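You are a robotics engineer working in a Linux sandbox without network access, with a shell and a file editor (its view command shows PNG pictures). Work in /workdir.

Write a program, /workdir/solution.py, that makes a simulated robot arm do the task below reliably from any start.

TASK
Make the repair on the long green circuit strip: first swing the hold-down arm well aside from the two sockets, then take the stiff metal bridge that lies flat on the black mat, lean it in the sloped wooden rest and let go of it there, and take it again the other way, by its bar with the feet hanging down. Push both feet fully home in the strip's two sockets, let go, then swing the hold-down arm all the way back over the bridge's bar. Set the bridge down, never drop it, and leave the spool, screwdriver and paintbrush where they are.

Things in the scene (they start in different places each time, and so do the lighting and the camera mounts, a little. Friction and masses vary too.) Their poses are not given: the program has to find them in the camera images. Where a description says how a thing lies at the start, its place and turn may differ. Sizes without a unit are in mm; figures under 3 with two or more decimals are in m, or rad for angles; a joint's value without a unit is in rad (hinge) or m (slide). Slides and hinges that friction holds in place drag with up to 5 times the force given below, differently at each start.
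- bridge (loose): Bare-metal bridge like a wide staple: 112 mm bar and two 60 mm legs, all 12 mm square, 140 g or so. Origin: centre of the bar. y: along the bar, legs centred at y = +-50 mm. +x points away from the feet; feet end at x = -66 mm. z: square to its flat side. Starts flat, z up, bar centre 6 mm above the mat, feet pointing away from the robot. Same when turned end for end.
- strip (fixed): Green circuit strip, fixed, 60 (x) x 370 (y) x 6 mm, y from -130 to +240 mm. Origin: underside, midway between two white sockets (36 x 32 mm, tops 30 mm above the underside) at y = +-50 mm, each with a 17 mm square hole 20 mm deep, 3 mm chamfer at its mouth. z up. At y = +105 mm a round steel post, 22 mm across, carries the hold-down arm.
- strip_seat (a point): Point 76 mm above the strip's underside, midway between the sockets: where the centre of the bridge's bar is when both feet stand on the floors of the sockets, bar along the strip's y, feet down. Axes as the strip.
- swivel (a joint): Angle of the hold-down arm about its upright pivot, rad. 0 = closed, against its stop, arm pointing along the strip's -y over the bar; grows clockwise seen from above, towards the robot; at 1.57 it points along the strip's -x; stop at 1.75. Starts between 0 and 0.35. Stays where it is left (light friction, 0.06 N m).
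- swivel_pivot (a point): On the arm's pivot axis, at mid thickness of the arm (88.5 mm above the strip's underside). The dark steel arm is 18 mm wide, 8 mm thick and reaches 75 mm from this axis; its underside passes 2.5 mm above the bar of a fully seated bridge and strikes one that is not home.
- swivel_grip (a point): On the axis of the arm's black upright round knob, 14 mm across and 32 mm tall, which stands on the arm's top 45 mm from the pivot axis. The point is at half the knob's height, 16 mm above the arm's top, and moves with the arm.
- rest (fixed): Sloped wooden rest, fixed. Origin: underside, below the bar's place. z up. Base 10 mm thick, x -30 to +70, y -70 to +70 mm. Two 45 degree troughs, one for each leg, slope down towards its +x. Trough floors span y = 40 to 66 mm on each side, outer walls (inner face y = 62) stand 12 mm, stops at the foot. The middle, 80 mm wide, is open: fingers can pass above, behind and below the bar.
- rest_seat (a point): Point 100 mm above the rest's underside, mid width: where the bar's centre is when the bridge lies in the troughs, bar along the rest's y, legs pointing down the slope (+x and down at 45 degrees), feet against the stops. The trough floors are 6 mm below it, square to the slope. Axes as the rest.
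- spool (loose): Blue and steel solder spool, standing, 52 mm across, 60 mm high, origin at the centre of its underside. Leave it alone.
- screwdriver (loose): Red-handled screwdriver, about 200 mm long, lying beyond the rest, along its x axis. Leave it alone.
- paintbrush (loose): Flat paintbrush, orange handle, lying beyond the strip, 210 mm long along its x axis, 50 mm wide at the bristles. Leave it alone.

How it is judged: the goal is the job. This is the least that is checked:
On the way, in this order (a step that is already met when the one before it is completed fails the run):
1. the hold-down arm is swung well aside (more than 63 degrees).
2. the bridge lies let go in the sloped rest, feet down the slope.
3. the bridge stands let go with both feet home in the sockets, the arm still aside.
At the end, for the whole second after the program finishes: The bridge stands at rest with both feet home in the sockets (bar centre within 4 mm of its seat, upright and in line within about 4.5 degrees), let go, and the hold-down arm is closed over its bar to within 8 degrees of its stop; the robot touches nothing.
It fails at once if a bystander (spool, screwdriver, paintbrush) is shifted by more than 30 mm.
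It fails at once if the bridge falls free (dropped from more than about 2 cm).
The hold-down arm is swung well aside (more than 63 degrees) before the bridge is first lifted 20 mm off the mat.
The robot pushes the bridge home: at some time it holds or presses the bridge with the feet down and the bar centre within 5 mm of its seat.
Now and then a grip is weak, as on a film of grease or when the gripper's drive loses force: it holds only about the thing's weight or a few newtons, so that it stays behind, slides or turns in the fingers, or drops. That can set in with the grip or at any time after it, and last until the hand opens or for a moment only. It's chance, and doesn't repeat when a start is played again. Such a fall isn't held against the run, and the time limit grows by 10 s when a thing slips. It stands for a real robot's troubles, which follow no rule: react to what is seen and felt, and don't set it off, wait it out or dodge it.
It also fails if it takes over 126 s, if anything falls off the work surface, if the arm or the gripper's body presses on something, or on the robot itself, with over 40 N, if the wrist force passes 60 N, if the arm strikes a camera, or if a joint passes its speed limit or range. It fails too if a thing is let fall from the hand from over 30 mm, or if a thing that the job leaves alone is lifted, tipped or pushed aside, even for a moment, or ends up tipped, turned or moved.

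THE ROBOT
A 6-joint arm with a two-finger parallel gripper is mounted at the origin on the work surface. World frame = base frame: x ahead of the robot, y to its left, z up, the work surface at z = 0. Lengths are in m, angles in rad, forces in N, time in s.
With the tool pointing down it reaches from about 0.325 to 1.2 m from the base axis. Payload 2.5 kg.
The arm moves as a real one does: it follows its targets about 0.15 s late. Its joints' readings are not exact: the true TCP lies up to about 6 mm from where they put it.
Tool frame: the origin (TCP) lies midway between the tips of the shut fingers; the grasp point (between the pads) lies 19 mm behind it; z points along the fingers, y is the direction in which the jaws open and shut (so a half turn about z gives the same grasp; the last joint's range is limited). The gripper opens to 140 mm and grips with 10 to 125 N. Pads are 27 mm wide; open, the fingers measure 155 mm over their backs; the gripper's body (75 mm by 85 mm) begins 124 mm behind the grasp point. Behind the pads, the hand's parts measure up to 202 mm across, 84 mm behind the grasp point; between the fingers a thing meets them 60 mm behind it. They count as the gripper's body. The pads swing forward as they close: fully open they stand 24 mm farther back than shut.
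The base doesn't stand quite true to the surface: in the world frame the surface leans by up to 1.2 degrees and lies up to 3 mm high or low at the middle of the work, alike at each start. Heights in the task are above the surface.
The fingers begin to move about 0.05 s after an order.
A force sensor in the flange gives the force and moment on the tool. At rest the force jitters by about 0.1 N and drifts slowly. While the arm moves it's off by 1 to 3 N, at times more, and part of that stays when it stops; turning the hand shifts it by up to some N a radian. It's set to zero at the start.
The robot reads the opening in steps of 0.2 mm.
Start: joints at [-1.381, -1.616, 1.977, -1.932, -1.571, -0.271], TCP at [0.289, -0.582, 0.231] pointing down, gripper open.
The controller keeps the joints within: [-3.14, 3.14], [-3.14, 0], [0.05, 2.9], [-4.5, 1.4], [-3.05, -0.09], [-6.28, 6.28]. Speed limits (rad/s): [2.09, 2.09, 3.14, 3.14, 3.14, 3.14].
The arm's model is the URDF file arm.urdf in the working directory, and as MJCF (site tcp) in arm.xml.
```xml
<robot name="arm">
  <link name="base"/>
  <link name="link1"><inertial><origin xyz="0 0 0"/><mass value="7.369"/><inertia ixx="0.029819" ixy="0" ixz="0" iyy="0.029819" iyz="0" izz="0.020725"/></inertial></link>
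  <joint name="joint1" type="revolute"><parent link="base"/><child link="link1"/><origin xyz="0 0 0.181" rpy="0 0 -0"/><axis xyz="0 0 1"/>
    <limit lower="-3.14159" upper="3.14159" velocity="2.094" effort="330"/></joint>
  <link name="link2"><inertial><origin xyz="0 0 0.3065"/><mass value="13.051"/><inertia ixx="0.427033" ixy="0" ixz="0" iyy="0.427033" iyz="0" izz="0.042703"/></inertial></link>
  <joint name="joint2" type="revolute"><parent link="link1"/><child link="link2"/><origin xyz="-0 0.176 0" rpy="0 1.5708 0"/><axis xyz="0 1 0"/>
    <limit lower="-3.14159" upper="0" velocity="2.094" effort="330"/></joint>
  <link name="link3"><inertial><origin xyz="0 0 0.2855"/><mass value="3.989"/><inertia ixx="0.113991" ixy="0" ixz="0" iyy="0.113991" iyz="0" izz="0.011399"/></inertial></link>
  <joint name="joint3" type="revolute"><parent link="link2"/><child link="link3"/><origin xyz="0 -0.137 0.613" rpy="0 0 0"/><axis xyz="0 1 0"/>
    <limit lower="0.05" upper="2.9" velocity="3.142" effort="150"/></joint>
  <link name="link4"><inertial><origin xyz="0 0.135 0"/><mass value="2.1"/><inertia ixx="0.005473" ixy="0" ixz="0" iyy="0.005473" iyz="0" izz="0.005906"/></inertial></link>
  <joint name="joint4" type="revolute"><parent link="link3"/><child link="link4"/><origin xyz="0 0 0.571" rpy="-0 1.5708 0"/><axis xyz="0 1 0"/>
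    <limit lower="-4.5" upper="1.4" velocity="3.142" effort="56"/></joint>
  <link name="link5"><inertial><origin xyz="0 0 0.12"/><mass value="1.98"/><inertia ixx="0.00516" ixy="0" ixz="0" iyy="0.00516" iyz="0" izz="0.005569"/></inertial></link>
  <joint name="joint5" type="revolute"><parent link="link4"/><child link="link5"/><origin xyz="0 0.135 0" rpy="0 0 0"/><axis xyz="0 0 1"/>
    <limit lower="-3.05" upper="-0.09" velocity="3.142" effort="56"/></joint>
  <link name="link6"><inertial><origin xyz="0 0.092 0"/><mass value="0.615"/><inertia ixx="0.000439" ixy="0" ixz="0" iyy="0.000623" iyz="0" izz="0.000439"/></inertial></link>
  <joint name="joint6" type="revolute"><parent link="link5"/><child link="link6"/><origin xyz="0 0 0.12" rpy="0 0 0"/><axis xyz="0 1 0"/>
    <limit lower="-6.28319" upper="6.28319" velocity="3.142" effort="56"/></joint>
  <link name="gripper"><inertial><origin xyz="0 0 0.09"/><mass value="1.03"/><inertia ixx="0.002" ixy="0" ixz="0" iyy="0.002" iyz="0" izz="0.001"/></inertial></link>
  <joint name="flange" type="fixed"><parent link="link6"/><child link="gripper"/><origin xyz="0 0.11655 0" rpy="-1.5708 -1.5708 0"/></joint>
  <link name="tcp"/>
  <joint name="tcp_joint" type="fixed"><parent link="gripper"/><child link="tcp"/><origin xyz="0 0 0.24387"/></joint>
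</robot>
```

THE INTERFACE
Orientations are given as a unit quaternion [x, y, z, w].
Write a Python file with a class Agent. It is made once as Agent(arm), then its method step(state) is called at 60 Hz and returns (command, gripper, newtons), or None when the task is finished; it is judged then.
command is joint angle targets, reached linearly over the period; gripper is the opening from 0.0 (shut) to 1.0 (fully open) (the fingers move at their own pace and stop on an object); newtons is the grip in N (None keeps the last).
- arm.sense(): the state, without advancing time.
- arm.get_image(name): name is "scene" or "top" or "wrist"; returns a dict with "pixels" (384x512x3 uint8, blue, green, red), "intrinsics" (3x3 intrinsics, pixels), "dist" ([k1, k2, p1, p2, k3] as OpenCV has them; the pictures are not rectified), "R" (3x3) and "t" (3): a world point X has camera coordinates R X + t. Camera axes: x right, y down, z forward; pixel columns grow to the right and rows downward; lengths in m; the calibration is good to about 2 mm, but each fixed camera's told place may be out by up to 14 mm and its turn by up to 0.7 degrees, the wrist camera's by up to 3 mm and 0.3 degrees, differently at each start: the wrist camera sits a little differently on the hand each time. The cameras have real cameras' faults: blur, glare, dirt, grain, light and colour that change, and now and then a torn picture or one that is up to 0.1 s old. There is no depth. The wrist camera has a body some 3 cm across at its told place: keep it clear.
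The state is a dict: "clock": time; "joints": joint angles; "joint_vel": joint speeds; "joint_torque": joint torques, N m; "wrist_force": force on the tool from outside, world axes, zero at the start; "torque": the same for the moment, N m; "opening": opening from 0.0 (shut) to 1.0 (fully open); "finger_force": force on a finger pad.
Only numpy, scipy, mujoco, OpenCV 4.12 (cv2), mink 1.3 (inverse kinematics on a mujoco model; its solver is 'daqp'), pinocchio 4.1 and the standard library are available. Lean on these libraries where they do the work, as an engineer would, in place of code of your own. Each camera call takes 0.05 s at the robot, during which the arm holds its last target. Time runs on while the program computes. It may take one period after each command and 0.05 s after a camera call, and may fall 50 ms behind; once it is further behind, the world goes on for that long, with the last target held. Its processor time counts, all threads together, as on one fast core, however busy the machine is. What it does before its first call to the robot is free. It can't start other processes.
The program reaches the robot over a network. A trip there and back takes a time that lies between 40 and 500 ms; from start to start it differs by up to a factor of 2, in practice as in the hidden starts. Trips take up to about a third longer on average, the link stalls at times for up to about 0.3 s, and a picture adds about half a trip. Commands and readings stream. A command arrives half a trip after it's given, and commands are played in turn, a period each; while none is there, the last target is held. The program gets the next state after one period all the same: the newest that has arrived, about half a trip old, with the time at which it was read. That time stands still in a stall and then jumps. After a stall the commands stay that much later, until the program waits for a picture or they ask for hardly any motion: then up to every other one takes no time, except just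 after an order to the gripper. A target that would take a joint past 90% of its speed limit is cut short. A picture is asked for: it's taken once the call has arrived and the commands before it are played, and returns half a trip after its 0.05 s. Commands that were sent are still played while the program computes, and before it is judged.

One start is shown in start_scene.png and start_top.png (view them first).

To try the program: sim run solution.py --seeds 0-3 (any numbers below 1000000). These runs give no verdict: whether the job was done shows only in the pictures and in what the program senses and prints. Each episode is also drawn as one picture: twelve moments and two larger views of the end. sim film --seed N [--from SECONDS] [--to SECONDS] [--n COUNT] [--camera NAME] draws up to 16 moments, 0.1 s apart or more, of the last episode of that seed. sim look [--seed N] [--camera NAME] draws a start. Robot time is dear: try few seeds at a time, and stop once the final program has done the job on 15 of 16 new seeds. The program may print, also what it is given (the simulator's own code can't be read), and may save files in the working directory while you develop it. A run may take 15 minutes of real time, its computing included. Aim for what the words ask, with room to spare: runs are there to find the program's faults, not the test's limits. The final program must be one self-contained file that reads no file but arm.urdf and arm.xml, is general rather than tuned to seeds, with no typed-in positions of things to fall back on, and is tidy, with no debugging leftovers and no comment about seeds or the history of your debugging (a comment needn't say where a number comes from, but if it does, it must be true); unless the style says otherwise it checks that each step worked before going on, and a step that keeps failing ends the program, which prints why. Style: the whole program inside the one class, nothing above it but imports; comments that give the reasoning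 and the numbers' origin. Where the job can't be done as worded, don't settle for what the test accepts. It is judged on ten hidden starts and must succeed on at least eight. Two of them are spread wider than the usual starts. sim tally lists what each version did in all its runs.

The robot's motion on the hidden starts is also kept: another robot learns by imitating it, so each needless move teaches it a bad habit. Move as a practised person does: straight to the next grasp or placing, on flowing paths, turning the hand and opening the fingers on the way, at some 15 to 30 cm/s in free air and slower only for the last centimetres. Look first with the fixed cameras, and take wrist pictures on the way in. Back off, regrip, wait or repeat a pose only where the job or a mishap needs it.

View /workdir/start_scene.png

View /workdir/start_top.png

```bash
cd /workdir; ls -la; cat arm.xml; sim --help; sim run --help; sim look --help; sim film --help; nproc; python -V
```

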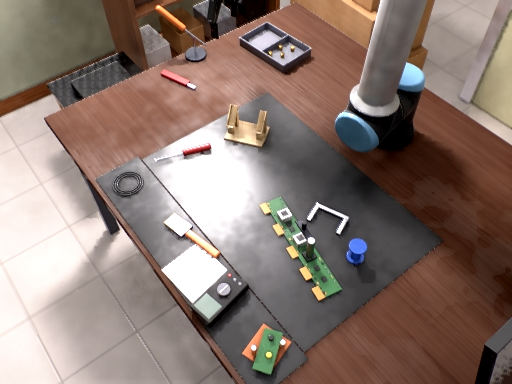

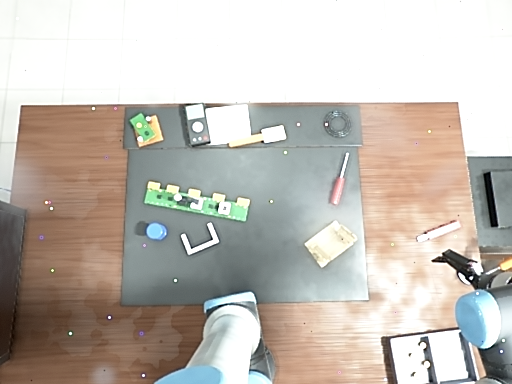

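```text
total 484
drwxr-xr-x  3 agent agent   4096 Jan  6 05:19 .
drwxr-xr-x 23 root  root    4096 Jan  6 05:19 ..
-rw-r--r--  1 agent agent   2862 Jan  1  1970 arm.urdf
-rw-r--r--  1 agent agent   1916 Jan  1  1970 arm.xml
drwxr-xr-x  2 agent agent   4096 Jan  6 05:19 pics
-rw-r--r--  1 agent agent 274374 Jan  1  1970 start_scene.png
-rw-r--r--  1 agent agent 198018 Jan  1  1970 start_top.png
<mujoco model="arm">
  <compiler angle="radian" eulerseq="XYZ"/>
  <worldbody>
    <body name="link1" pos="0 0 0.181" euler="0 0 -0">
      <joint name="joint1" axis="0 0 1" range="-3.14159 3.14159" armature="7.39"/>
      <inertial pos="0 0 0" mass="7.369" fullinertia="0.029819 0.029819 0.020725 0 0 0"/>
      <body name="link2" pos="-0 0.176 0" euler="0 1.5708 0">
        <joint name="joint2" axis="0 1 0" range="-3.14159 0" armature="7.4"/>
        <inertial pos="0 0 0.3065" mass="13.051" fullinertia="0.427033 0.427033 0.042703 0 0 0"/>
        <body name="link3" pos="0 -0.137 0.613" euler="0 0 0">
          <joint name="joint3" axis="0 1 0" range="0.05 2.9" armature="2.78"/>
          <inertial pos="0 0 0.2855" mass="3.989" fullinertia="0.113991 0.113991 0.011399 0 0 0"/>
          <body name="link4" pos="0 0 0.571" euler="-0 1.5708 0">
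            <joint name="joint4" axis="0 1 0" range="-4.5 1.4" armature="0.849"/>
            <inertial pos="0 0.135 0" mass="2.1" fullinertia="0.005473 0.005473 0.005906 0 0 0"/>
            <body name="link5" pos="0 0.135 0" euler="0 0 0">
              <joint name="joint5" axis="0 0 1" range="-3.05 -0.09" armature="0.84"/>
              <inertial pos="0 0 0.12" mass="1.98" fullinertia="0.00516 0.00516 0.005569 0 0 0"/>
              <body name="link6" pos="0 0 0.12" euler="0 0 0">
                <joint name="joint6" axis="0 1 0" range="-6.28319 6.28319" armature="0.833"/>
                <inertial pos="0 0.092 0" mass="0.615" fullinertia="0.000439 0.000623 0.000439 0 0 0"/>
                <body name="gripper" pos="0 0.11655 0" euler="-1.5708 -1.5708 0">
                  <inertial pos="0 0 0.090" mass="1.03" diaginertia="0.002 0.002 0.001"/>
                  <site name="tcp" pos="0 0 0.24387"/>
                </body>
              </body>
            </body>
          </body>
        </body>
      </body>
    </body>
  </worldbody>
</mujoco>usage: sim [-h] {run,look,film,tally} ...

positional arguments:
  {run,look,film,tally}

options:
  -h, --help            show this help message and exit
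usage: sim run [-h] [--seeds SEEDS] [--film] program

positional arguments:
  program

options:
  -h, --help     show this help message and exit
  --seeds SEEDS
  --film
usage: sim look [-h] [--seed SEED] [--camera CAMERA]

options:
  -h, --help       show this help message and exit
  --seed SEED
  --camera CAMERA
usage: sim film [-h] [--seed SEED] [--from START] [--to STOP] [--n N]
                [--camera CAMERA]

options:
  -h, --help       show this help message and exit
  --seed SEED
  --from START
  --to STOP
  --n N
  --camera CAMERA
4
Python 3.13.15
```

```bash
cd /workdir; ls pics; for s in 0 1 2 3 4 5; do sim look --seed $s --camera top; sim look --seed $s --camera scene; done; sim look --seed 0 --camera wrist; sim look --seed 0; sim tally; ls -la pics; pip list 2>/dev/null
```

```text
picture: /workdir/pics/look_1.png
picture: /workdir/pics/look_2.png
picture: /workdir/pics/look_3.png
picture: /workdir/pics/look_4.png
picture: /workdir/pics/look_5.png
picture: /workdir/pics/look_6.png
picture: /workdir/pics/look_7.png
picture: /workdir/pics/look_8.png
picture: /workdir/pics/look_9.png
picture: /workdir/pics/look_10.png
picture: /workdir/pics/look_11.png
picture: /workdir/pics/look_12.png
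picture: /workdir/pics/look_13.png
picture: /workdir/pics/look_14.png
no runs yet
total 4360
drwxr-xr-x 2 agent agent   4096 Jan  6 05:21 .
drwxr-xr-x 3 agent agent   4096 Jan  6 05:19 ..
-rw-r--r-- 1 agent agent 248865 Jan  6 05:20 look_1.png
-rw-r--r-- 1 agent agent 276520 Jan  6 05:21 look_10.png
-rw-r--r-- 1 agent agent 254961 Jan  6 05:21 look_11.png
-rw-r--r-- 1 agent agent 473338 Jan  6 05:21 look_12.png
-rw-r--r-- 1 agent agent 354098 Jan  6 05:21 look_13.png
-rw-r--r-- 1 agent agent 441935 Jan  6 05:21 look_14.png
-rw-r--r-- 1 agent agent 441935 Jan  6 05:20 look_2.png
-rw-r--r-- 1 agent agent 251655 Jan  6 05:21 look_3.png
-rw-r--r-- 1 agent agent 294522 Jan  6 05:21 look_4.png
-rw-r--r-- 1 agent agent 358992 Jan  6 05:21 look_5.png
-rw-r--r-- 1 agent agent 250572 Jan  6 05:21 look_6.png
-rw-r--r-- 1 agent agent 275179 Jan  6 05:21 look_7.png
-rw-r--r-- 1 agent agent 252375 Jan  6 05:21 look_8.png
-rw-r--r-- 1 agent agent 257661 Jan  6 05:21 look_9.png
```

```bash
cd /workdir; python -c "
import cv2,numpy as np
L=[cv2.imread(f'pics/look_{i}.png') for i in range(1,15)]
print([l.shape for l in L])
L=[cv2.resize(l,(512,384)) for l in L]
cv2.imwrite('a.png',np.vstack([np.hstack(L[0:12:2][:3]),np.hstack(L[0:12:2][3:])]))
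cv2.imwrite('b.png',np.vstack([np.hstack(L[1:12:2][:3]),np.hstack(L[1:12:2][3:])]))
"
```

View /workdir/a.png

View /workdir/b.png

View /workdir/pics/look_13.png

```text
[(384, 512, 3), (384, 512, 3), (384, 512, 3), (384, 512, 3), (384, 512, 3), (384, 512, 3), (384, 512, 3), (384, 512, 3), (384, 512, 3), (384, 512, 3), (384, 512, 3), (384, 512, 3), (384, 512, 3), (384, 512, 3)]
```

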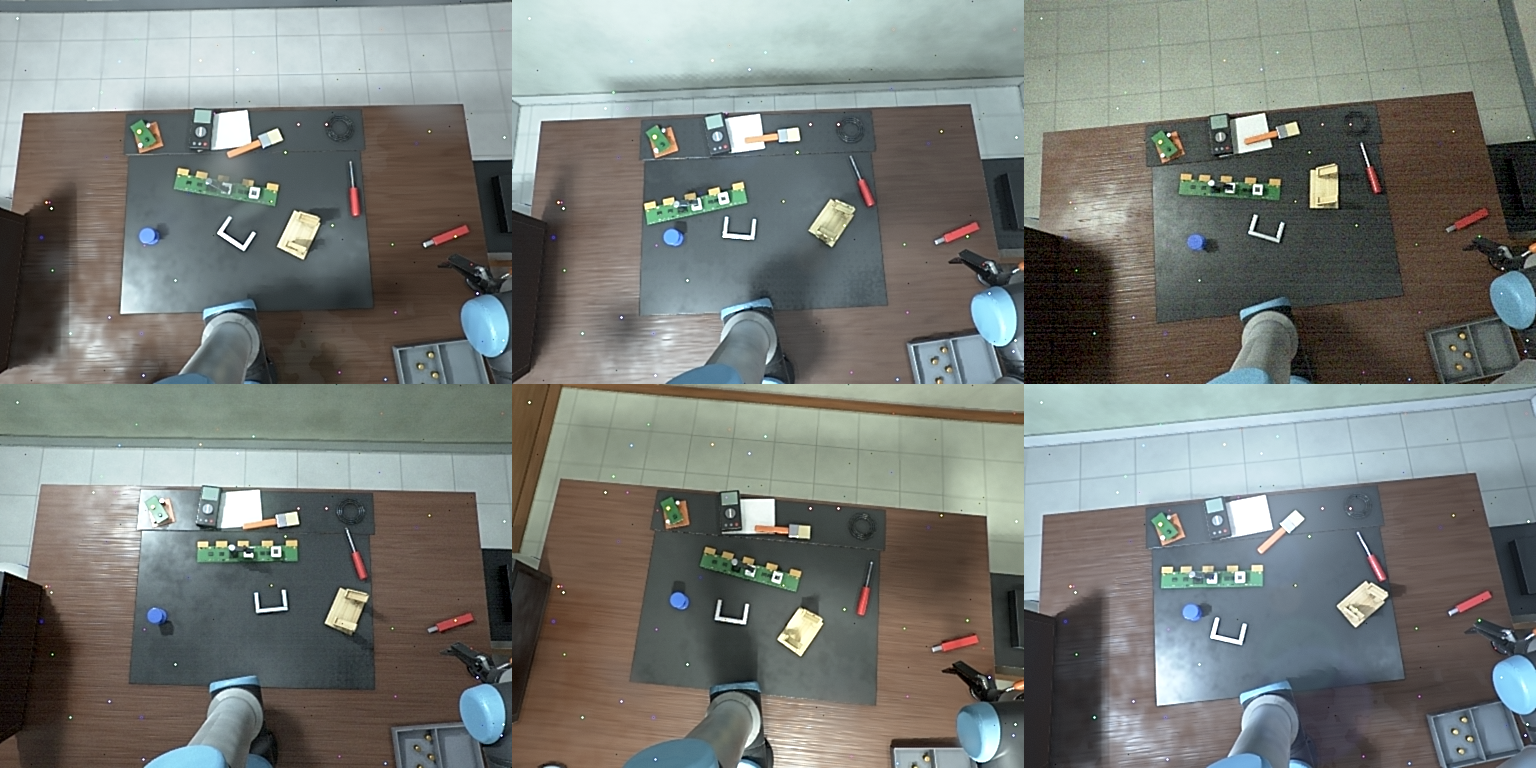

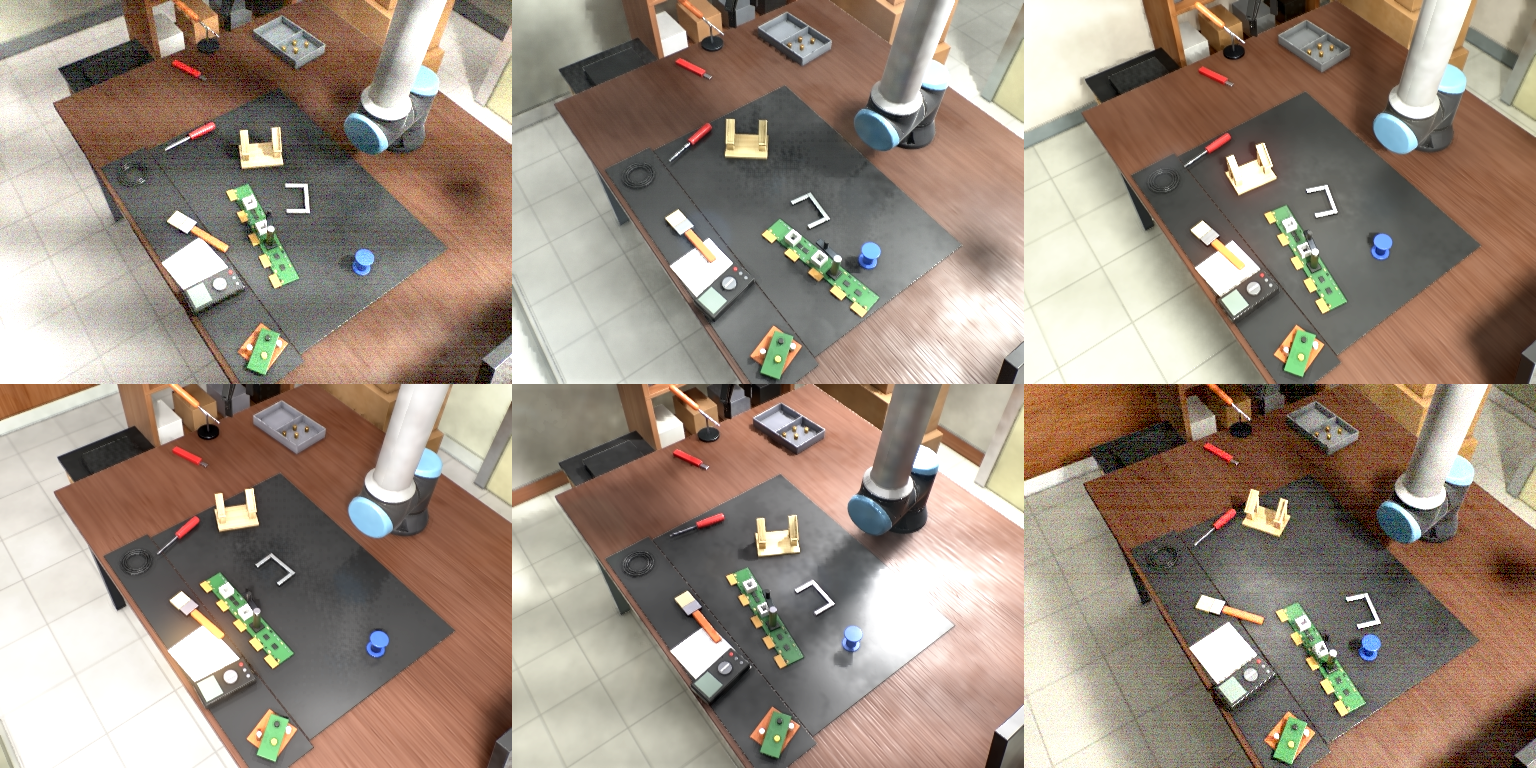

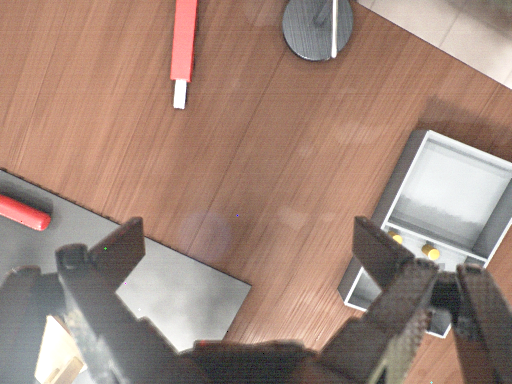

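```bash
cd /workdir; mkdir -p data dev; cat > dev/probe0.py <<'E'
import numpy as np, pickle, time, os
class Agent:
    def __init__(s, arm):
        s.arm=arm; s.n=0
    def step(s, st):
        if s.n==0:
            d={'st':st}
            for c in ('top','scene','wrist'):
                d[c]=s.arm.get_image(c); print(c, s.arm.sense()['clock'])
            d['top2']=s.arm.get_image('top'); d['scene2']=s.arm.get_image('scene')
            k=len([f for f in os.listdir('/workdir/data') if f.startswith('p0')])
            pickle.dump(d,open(f'/workdir/data/p0_{time.time_ns()}.pkl','wb'))
            print(st)
            for c in ('top','scene','wrist'): print({k:v for k,v in d[c].items() if k!='pixels'})
        return None
E
time sim run dev/probe0.py --seeds 0-1; ls data pics
```

```text
seed 0: ran (3.02 s)
  peaks (forces smoothed over 0.04 s; joint_speed as a share of its limit): {'wrist_N': 0.03, 'joint_speed': 0.0}
  printed:
    top 0.2417
    scene 0.5583
    wrist 0.9083
    {'clock': 0.0, 'joints': array([-1.38100519, -1.61630272,  1.97741004, -1.931898  , -1.57079993,
           -0.2710139 ]), 'joint_vel': array([ 0.00151455, -0.00091161, -0.00311785, -0.00148108, -0.00299355,
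            0.00014638]), 'joint_torque': array([ 5.93613408e-01, -4.02398248e+01, -4.45379107e+01, -4.26654325e+00,
            2.80741220e-02,  5.60237017e-03]), 'wrist_force': array([0., 0., 0.]), 'torque': array([-3.58394091e-05, -5.04271936e-04,  3.05039338e-04]), 'finger_force': 0.0, 'opening': 0.999242857142857}
    {'intrinsics': array([[342.16533333,   0.        , 255.5       ],
           [  0.        , 342.16533333, 191.5       ],
           [  0.        ,   0.        ,   1.        ]]), 'dist': array([-0.05,  0.06,  0.  ,  0.  ,  0.  ]), 'R': array([[-0.03132295, -0.99950841,  0.00134608],
           [-0.98089787,  0.03048099, -0.19212049],
           [ 0.19198502, -0.00733815, -0.98137042]]), 't': array([-0.01905889,  0.62033902,  1.11655046])}
    {'intrinsics': array([[493.33333333,   0.        , 255.5       ],
           [  0.        , 493.33333333, 191.5       ],
           [  0.        ,   0.        ,   1.        ]]), 'dist': array([0., 0., 0., 0., 0.]), 'R': array([[-0.81880905,  0.57365301,  0.02177071],
           [ 0.44779238,  0.66197159, -0.60106206],
           [-0.35921265, -0.48240629, -0.79890578]]), 't': array([ 0.4863657 , -0.19890436,  1.77178873])}
    {'intrinsics': array([[314.368,   0.   , 249.524],
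           [  0.   , 313.496, 193.508],
           [  0.   ,   0.   ,   1.   ]]), 'dist': array([-0.05149,  0.05464, -0.00058,  0.00043, -0.01781]), 'R': array([[-8.95776884e-01, -4.44503898e-01, -2.42632680e-04],
           [-4.34694703e-01,  8.75894815e-01,  2.09401022e-01],
           [-9.28670500e-02,  1.87682067e-01, -9.77829818e-01]]), 't': array([-3.36337065e-04,  6.08931204e-01,  5.95403680e-01])}
seed 1: ran (3.0 s)
  peaks (forces smoothed over 0.04 s; joint_speed as a share of its limit): {'wrist_N': 0.03, 'joint_speed': 0.0}
  printed:
    top 0.225
    scene 0.5333
    wrist 0.8833
    {'clock': 0.0, 'joints': array([-1.3809988 , -1.61629686,  1.97740113, -1.93190437, -1.57079812,
           -0.27099698]), 'joint_vel': array([-0.00045762,  0.00047863, -0.00269722, -0.00041283,  0.00249437,
            0.0026348 ]), 'joint_torque': array([ 5.96655304e-01, -4.02582191e+01, -4.45309681e+01, -4.26446007e+00,
            4.35749468e-02,  1.30541833e-02]), 'wrist_force': array([0., 0., 0.]), 'torque': array([0.0058448 , 0.00389631, 0.00220238]), 'finger_force': 0.0, 'opening': 0.999242857142857}
    {'intrinsics': array([[342.16533333,   0.        , 255.5       ],
           [  0.        , 342.16533333, 191.5       ],
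           [  0.        ,   0.        ,   1.        ]]), 'dist': array([-0.05,  0.06,  0.  ,  0.  ,  0.  ]), 'R': array([[-0.04006323, -0.99914199, -0.01049844],
           [-0.97886703,  0.0413546 , -0.20027265],
           [ 0.20053497,  0.00225301, -0.97968395]]), 't': array([0.01148639, 0.60557774, 1.1315536 ])}
    {'intrinsics': array([[493.33333333,   0.        , 255.5       ],
           [  0.        , 493.33333333, 191.5       ],
           [  0.        ,   0.        ,   1.        ]]), 'dist': array([0., 0., 0., 0., 0.]), 'R': array([[-0.80918385,  0.58738839,  0.01401337],
           [ 0.46353893,  0.65286178, -0.59908527],
           [-0.36104452, -0.47827438, -0.8005626 ]]), 't': array([ 0.49233326, -0.23033312,  1.72903004])}
    {'intrinsics': array([[314.368,   0.   , 249.524],
           [  0.   , 313.496, 193.508],
           [  0.   ,   0.   ,   1.   ]]), 'dist': array([-0.05149,  0.05464, -0.00058,  0.00043, -0.01781]), 'R': array([[-8.95777109e-01, -4.44503444e-01, -2.42717769e-04],
           [-4.34694279e-01,  8.75895034e-01,  2.09400989e-01],
           [-9.28668656e-02,  1.87682121e-01, -9.77829825e-01]]), 't': array([-3.34915206e-04,  6.08930485e-01,  5.95407173e-01])}
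2 run
data:
p0_1799212894258646637.pkl
p0_1799212894436562667.pkl

pics:
look_1.png
look_10.png
look_11.png
look_12.png
look_13.png
look_14.png
look_2.png
look_3.png
look_4.png
look_5.png
look_6.png
look_7.png
look_8.png
look_9.png

real	0m3.342s
user	0m0.024s
sys	0m0.004s
```

```bash
cd /workdir; cat > dev/a1.py <<'E'
import numpy as np, pickle, glob, mujoco, cv2
np.set_printoptions(precision=4,suppress=True)
m=mujoco.MjModel.from_xml_path('arm.xml'); d=mujoco.MjData(m)
for f in sorted(glob.glob('data/p0*')):
    D=pickle.load(open(f,'rb'))
    d.qpos[:]=D['st']['joints']; mujoco.mj_kinematics(m,d)
    p=d.site('tcp').xpos; R=d.site('tcp').xmat.reshape(3,3)
    print(p,R)
    for c in ('top','scene','wrist'):
        C=-D[c]['R'].T@D[c]['t']; print(c,C)
    print('cam in tool',R.T@(C-p), R.T@D['wrist']['R'].T)
D=pickle.load(open(sorted(glob.glob('data/p0*'))[0],'rb'))
cv2.imwrite('a.png',np.hstack([cv2.resize(D['top']['pixels'][140:290,130:380],None,fx=4,fy=4,interpolation=cv2.INTER_CUBIC),cv2.resize(D['scene']['pixels'][110:310,190:390],None,fx=3,fy=3,interpolation=cv2.INTER_CUBIC)]))
E
python dev/a1.py
```

View /workdir/a.png

```text
[ 0.289  -0.5822  0.2312] [[ 0.4447 -0.8957 -0.    ]
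 [-0.8957 -0.4447  0.    ]
 [-0.      0.     -1.    ]]
top [ 0.3663 -0.0161  1.23  ]
scene [1.1294 0.6881 1.2393]
wrist [ 0.3197 -0.6453  0.4547]
cam in tool [ 0.0701  0.0006 -0.2235] [[-0.0002 -0.9778 -0.2094]
 [ 1.     -0.0001 -0.0003]
 [ 0.0002 -0.2094  0.9778]]
[ 0.289  -0.5822  0.2312] [[ 0.4447 -0.8957 -0.    ]
 [-0.8957 -0.4447  0.    ]
 [-0.      0.     -1.    ]]
top [ 0.3935 -0.0298  1.215 ]
scene [1.1238 0.7074 1.2853]
wrist [ 0.3197 -0.6453  0.4547]
cam in tool [ 0.0701  0.0006 -0.2235] [[-0.0002 -0.9778 -0.2094]
 [ 1.     -0.0001 -0.0003]
 [ 0.0002 -0.2094  0.9778]]
```

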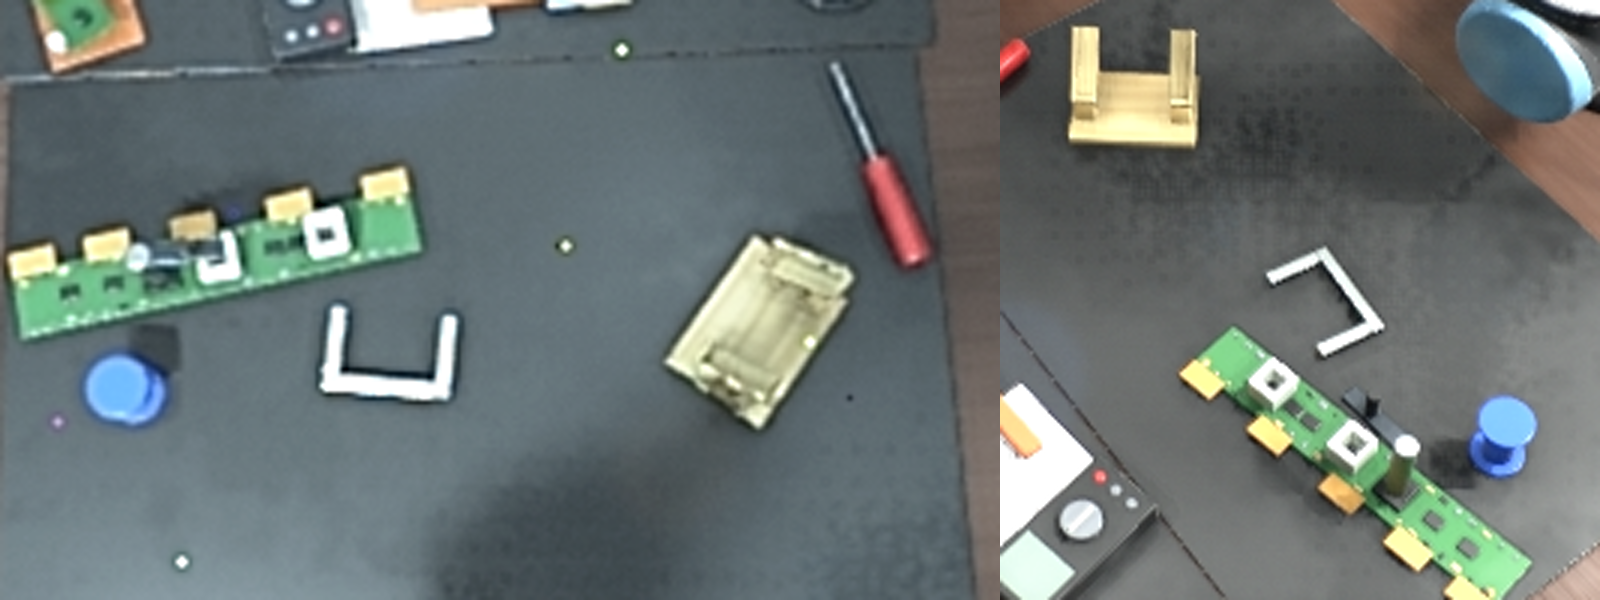

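```bash
cd /workdir; rm data/p0*; cat > dev/probe0.py <<'E'
import numpy as np, pickle, time, os
class Agent:
    def __init__(s, arm):
        s.arm=arm
    def step(s, st):
        d={'st':st}
        for c in ('top','scene','wrist'):
            d[c]=s.arm.get_image(c)
        n=f'p0_{time.time_ns()}.pkl'
        pickle.dump(d,open('/workdir/data/'+n,'wb'))
        print('FILE',n,s.arm.sense()['clock'])
        return None
E
sim run dev/probe0.py --seeds 0-23 > log0.txt; python - <<'E'
import re,os
t=open('/workdir/log0.txt').read()
for s,f,c in re.findall(r'seed (\d+):.*?FILE (\S+) (\S+)',t,re.S):
    os.rename('/workdir/data/'+f,f'/workdir/data/still_{int(s):03d}.pkl'); print(s,c,end='; ')
E
cat > dev/a2.py <<'E'
import numpy as np, pickle, glob, cv2
def ortho(im,z=0.006,res=0.003):
    xs=np.arange(0.95,0.2,-res); ys=np.arange(0.55,-0.55,-res)
    X,Y=np.meshgrid(xs,ys,indexing='ij')
    P=np.stack([X,Y,np.full_like(X,z)],-1).reshape(-1,3)
    uv,_=cv2.projectPoints(P,cv2.Rodrigues(im['R'])[0],im['t'],im['intrinsics'],im['dist'])
    uv=uv.reshape(X.shape+(2,)).astype(np.float32)
    return cv2.remap(im['pixels'],uv,None,cv2.INTER_LINEAR)
Ds=[pickle.load(open(f,'rb')) for f in sorted(glob.glob('data/still*'))]
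for c,n in (('top','a'),('scene','b')):
    L=[ortho(D[c]) for D in Ds]
    cv2.imwrite(n+'.png',np.vstack([np.hstack(L[i:i+4]) for i in range(0,24,4)]))
L=[D['wrist']['pixels'][170:,:] for D in Ds[:15]]
cv2.imwrite('c.png',np.vstack([np.hstack(L[i:i+3]) for i in range(0,15,3)]))
E
python dev/a2.py
```

View /workdir/a.png

View /workdir/b.png

View /workdir/c.png

```text
0 0.9083; 1 0.8833; 2 1.1917; 3 1.2583; 4 1.05; 5 1.3667; 6 0.95; 7 1.1583; 8 0.9417; 9 1.1417; 10 0.9083; 11 1.175; 12 1.2333; 13 1.275; 14 1.3083; 15 0.9917; 16 0.8333; 17 1.275; 18 1.1; 19 1.1833; 20 1.025; 21 1.175; 22 1.5833; 23 1.3417;
```

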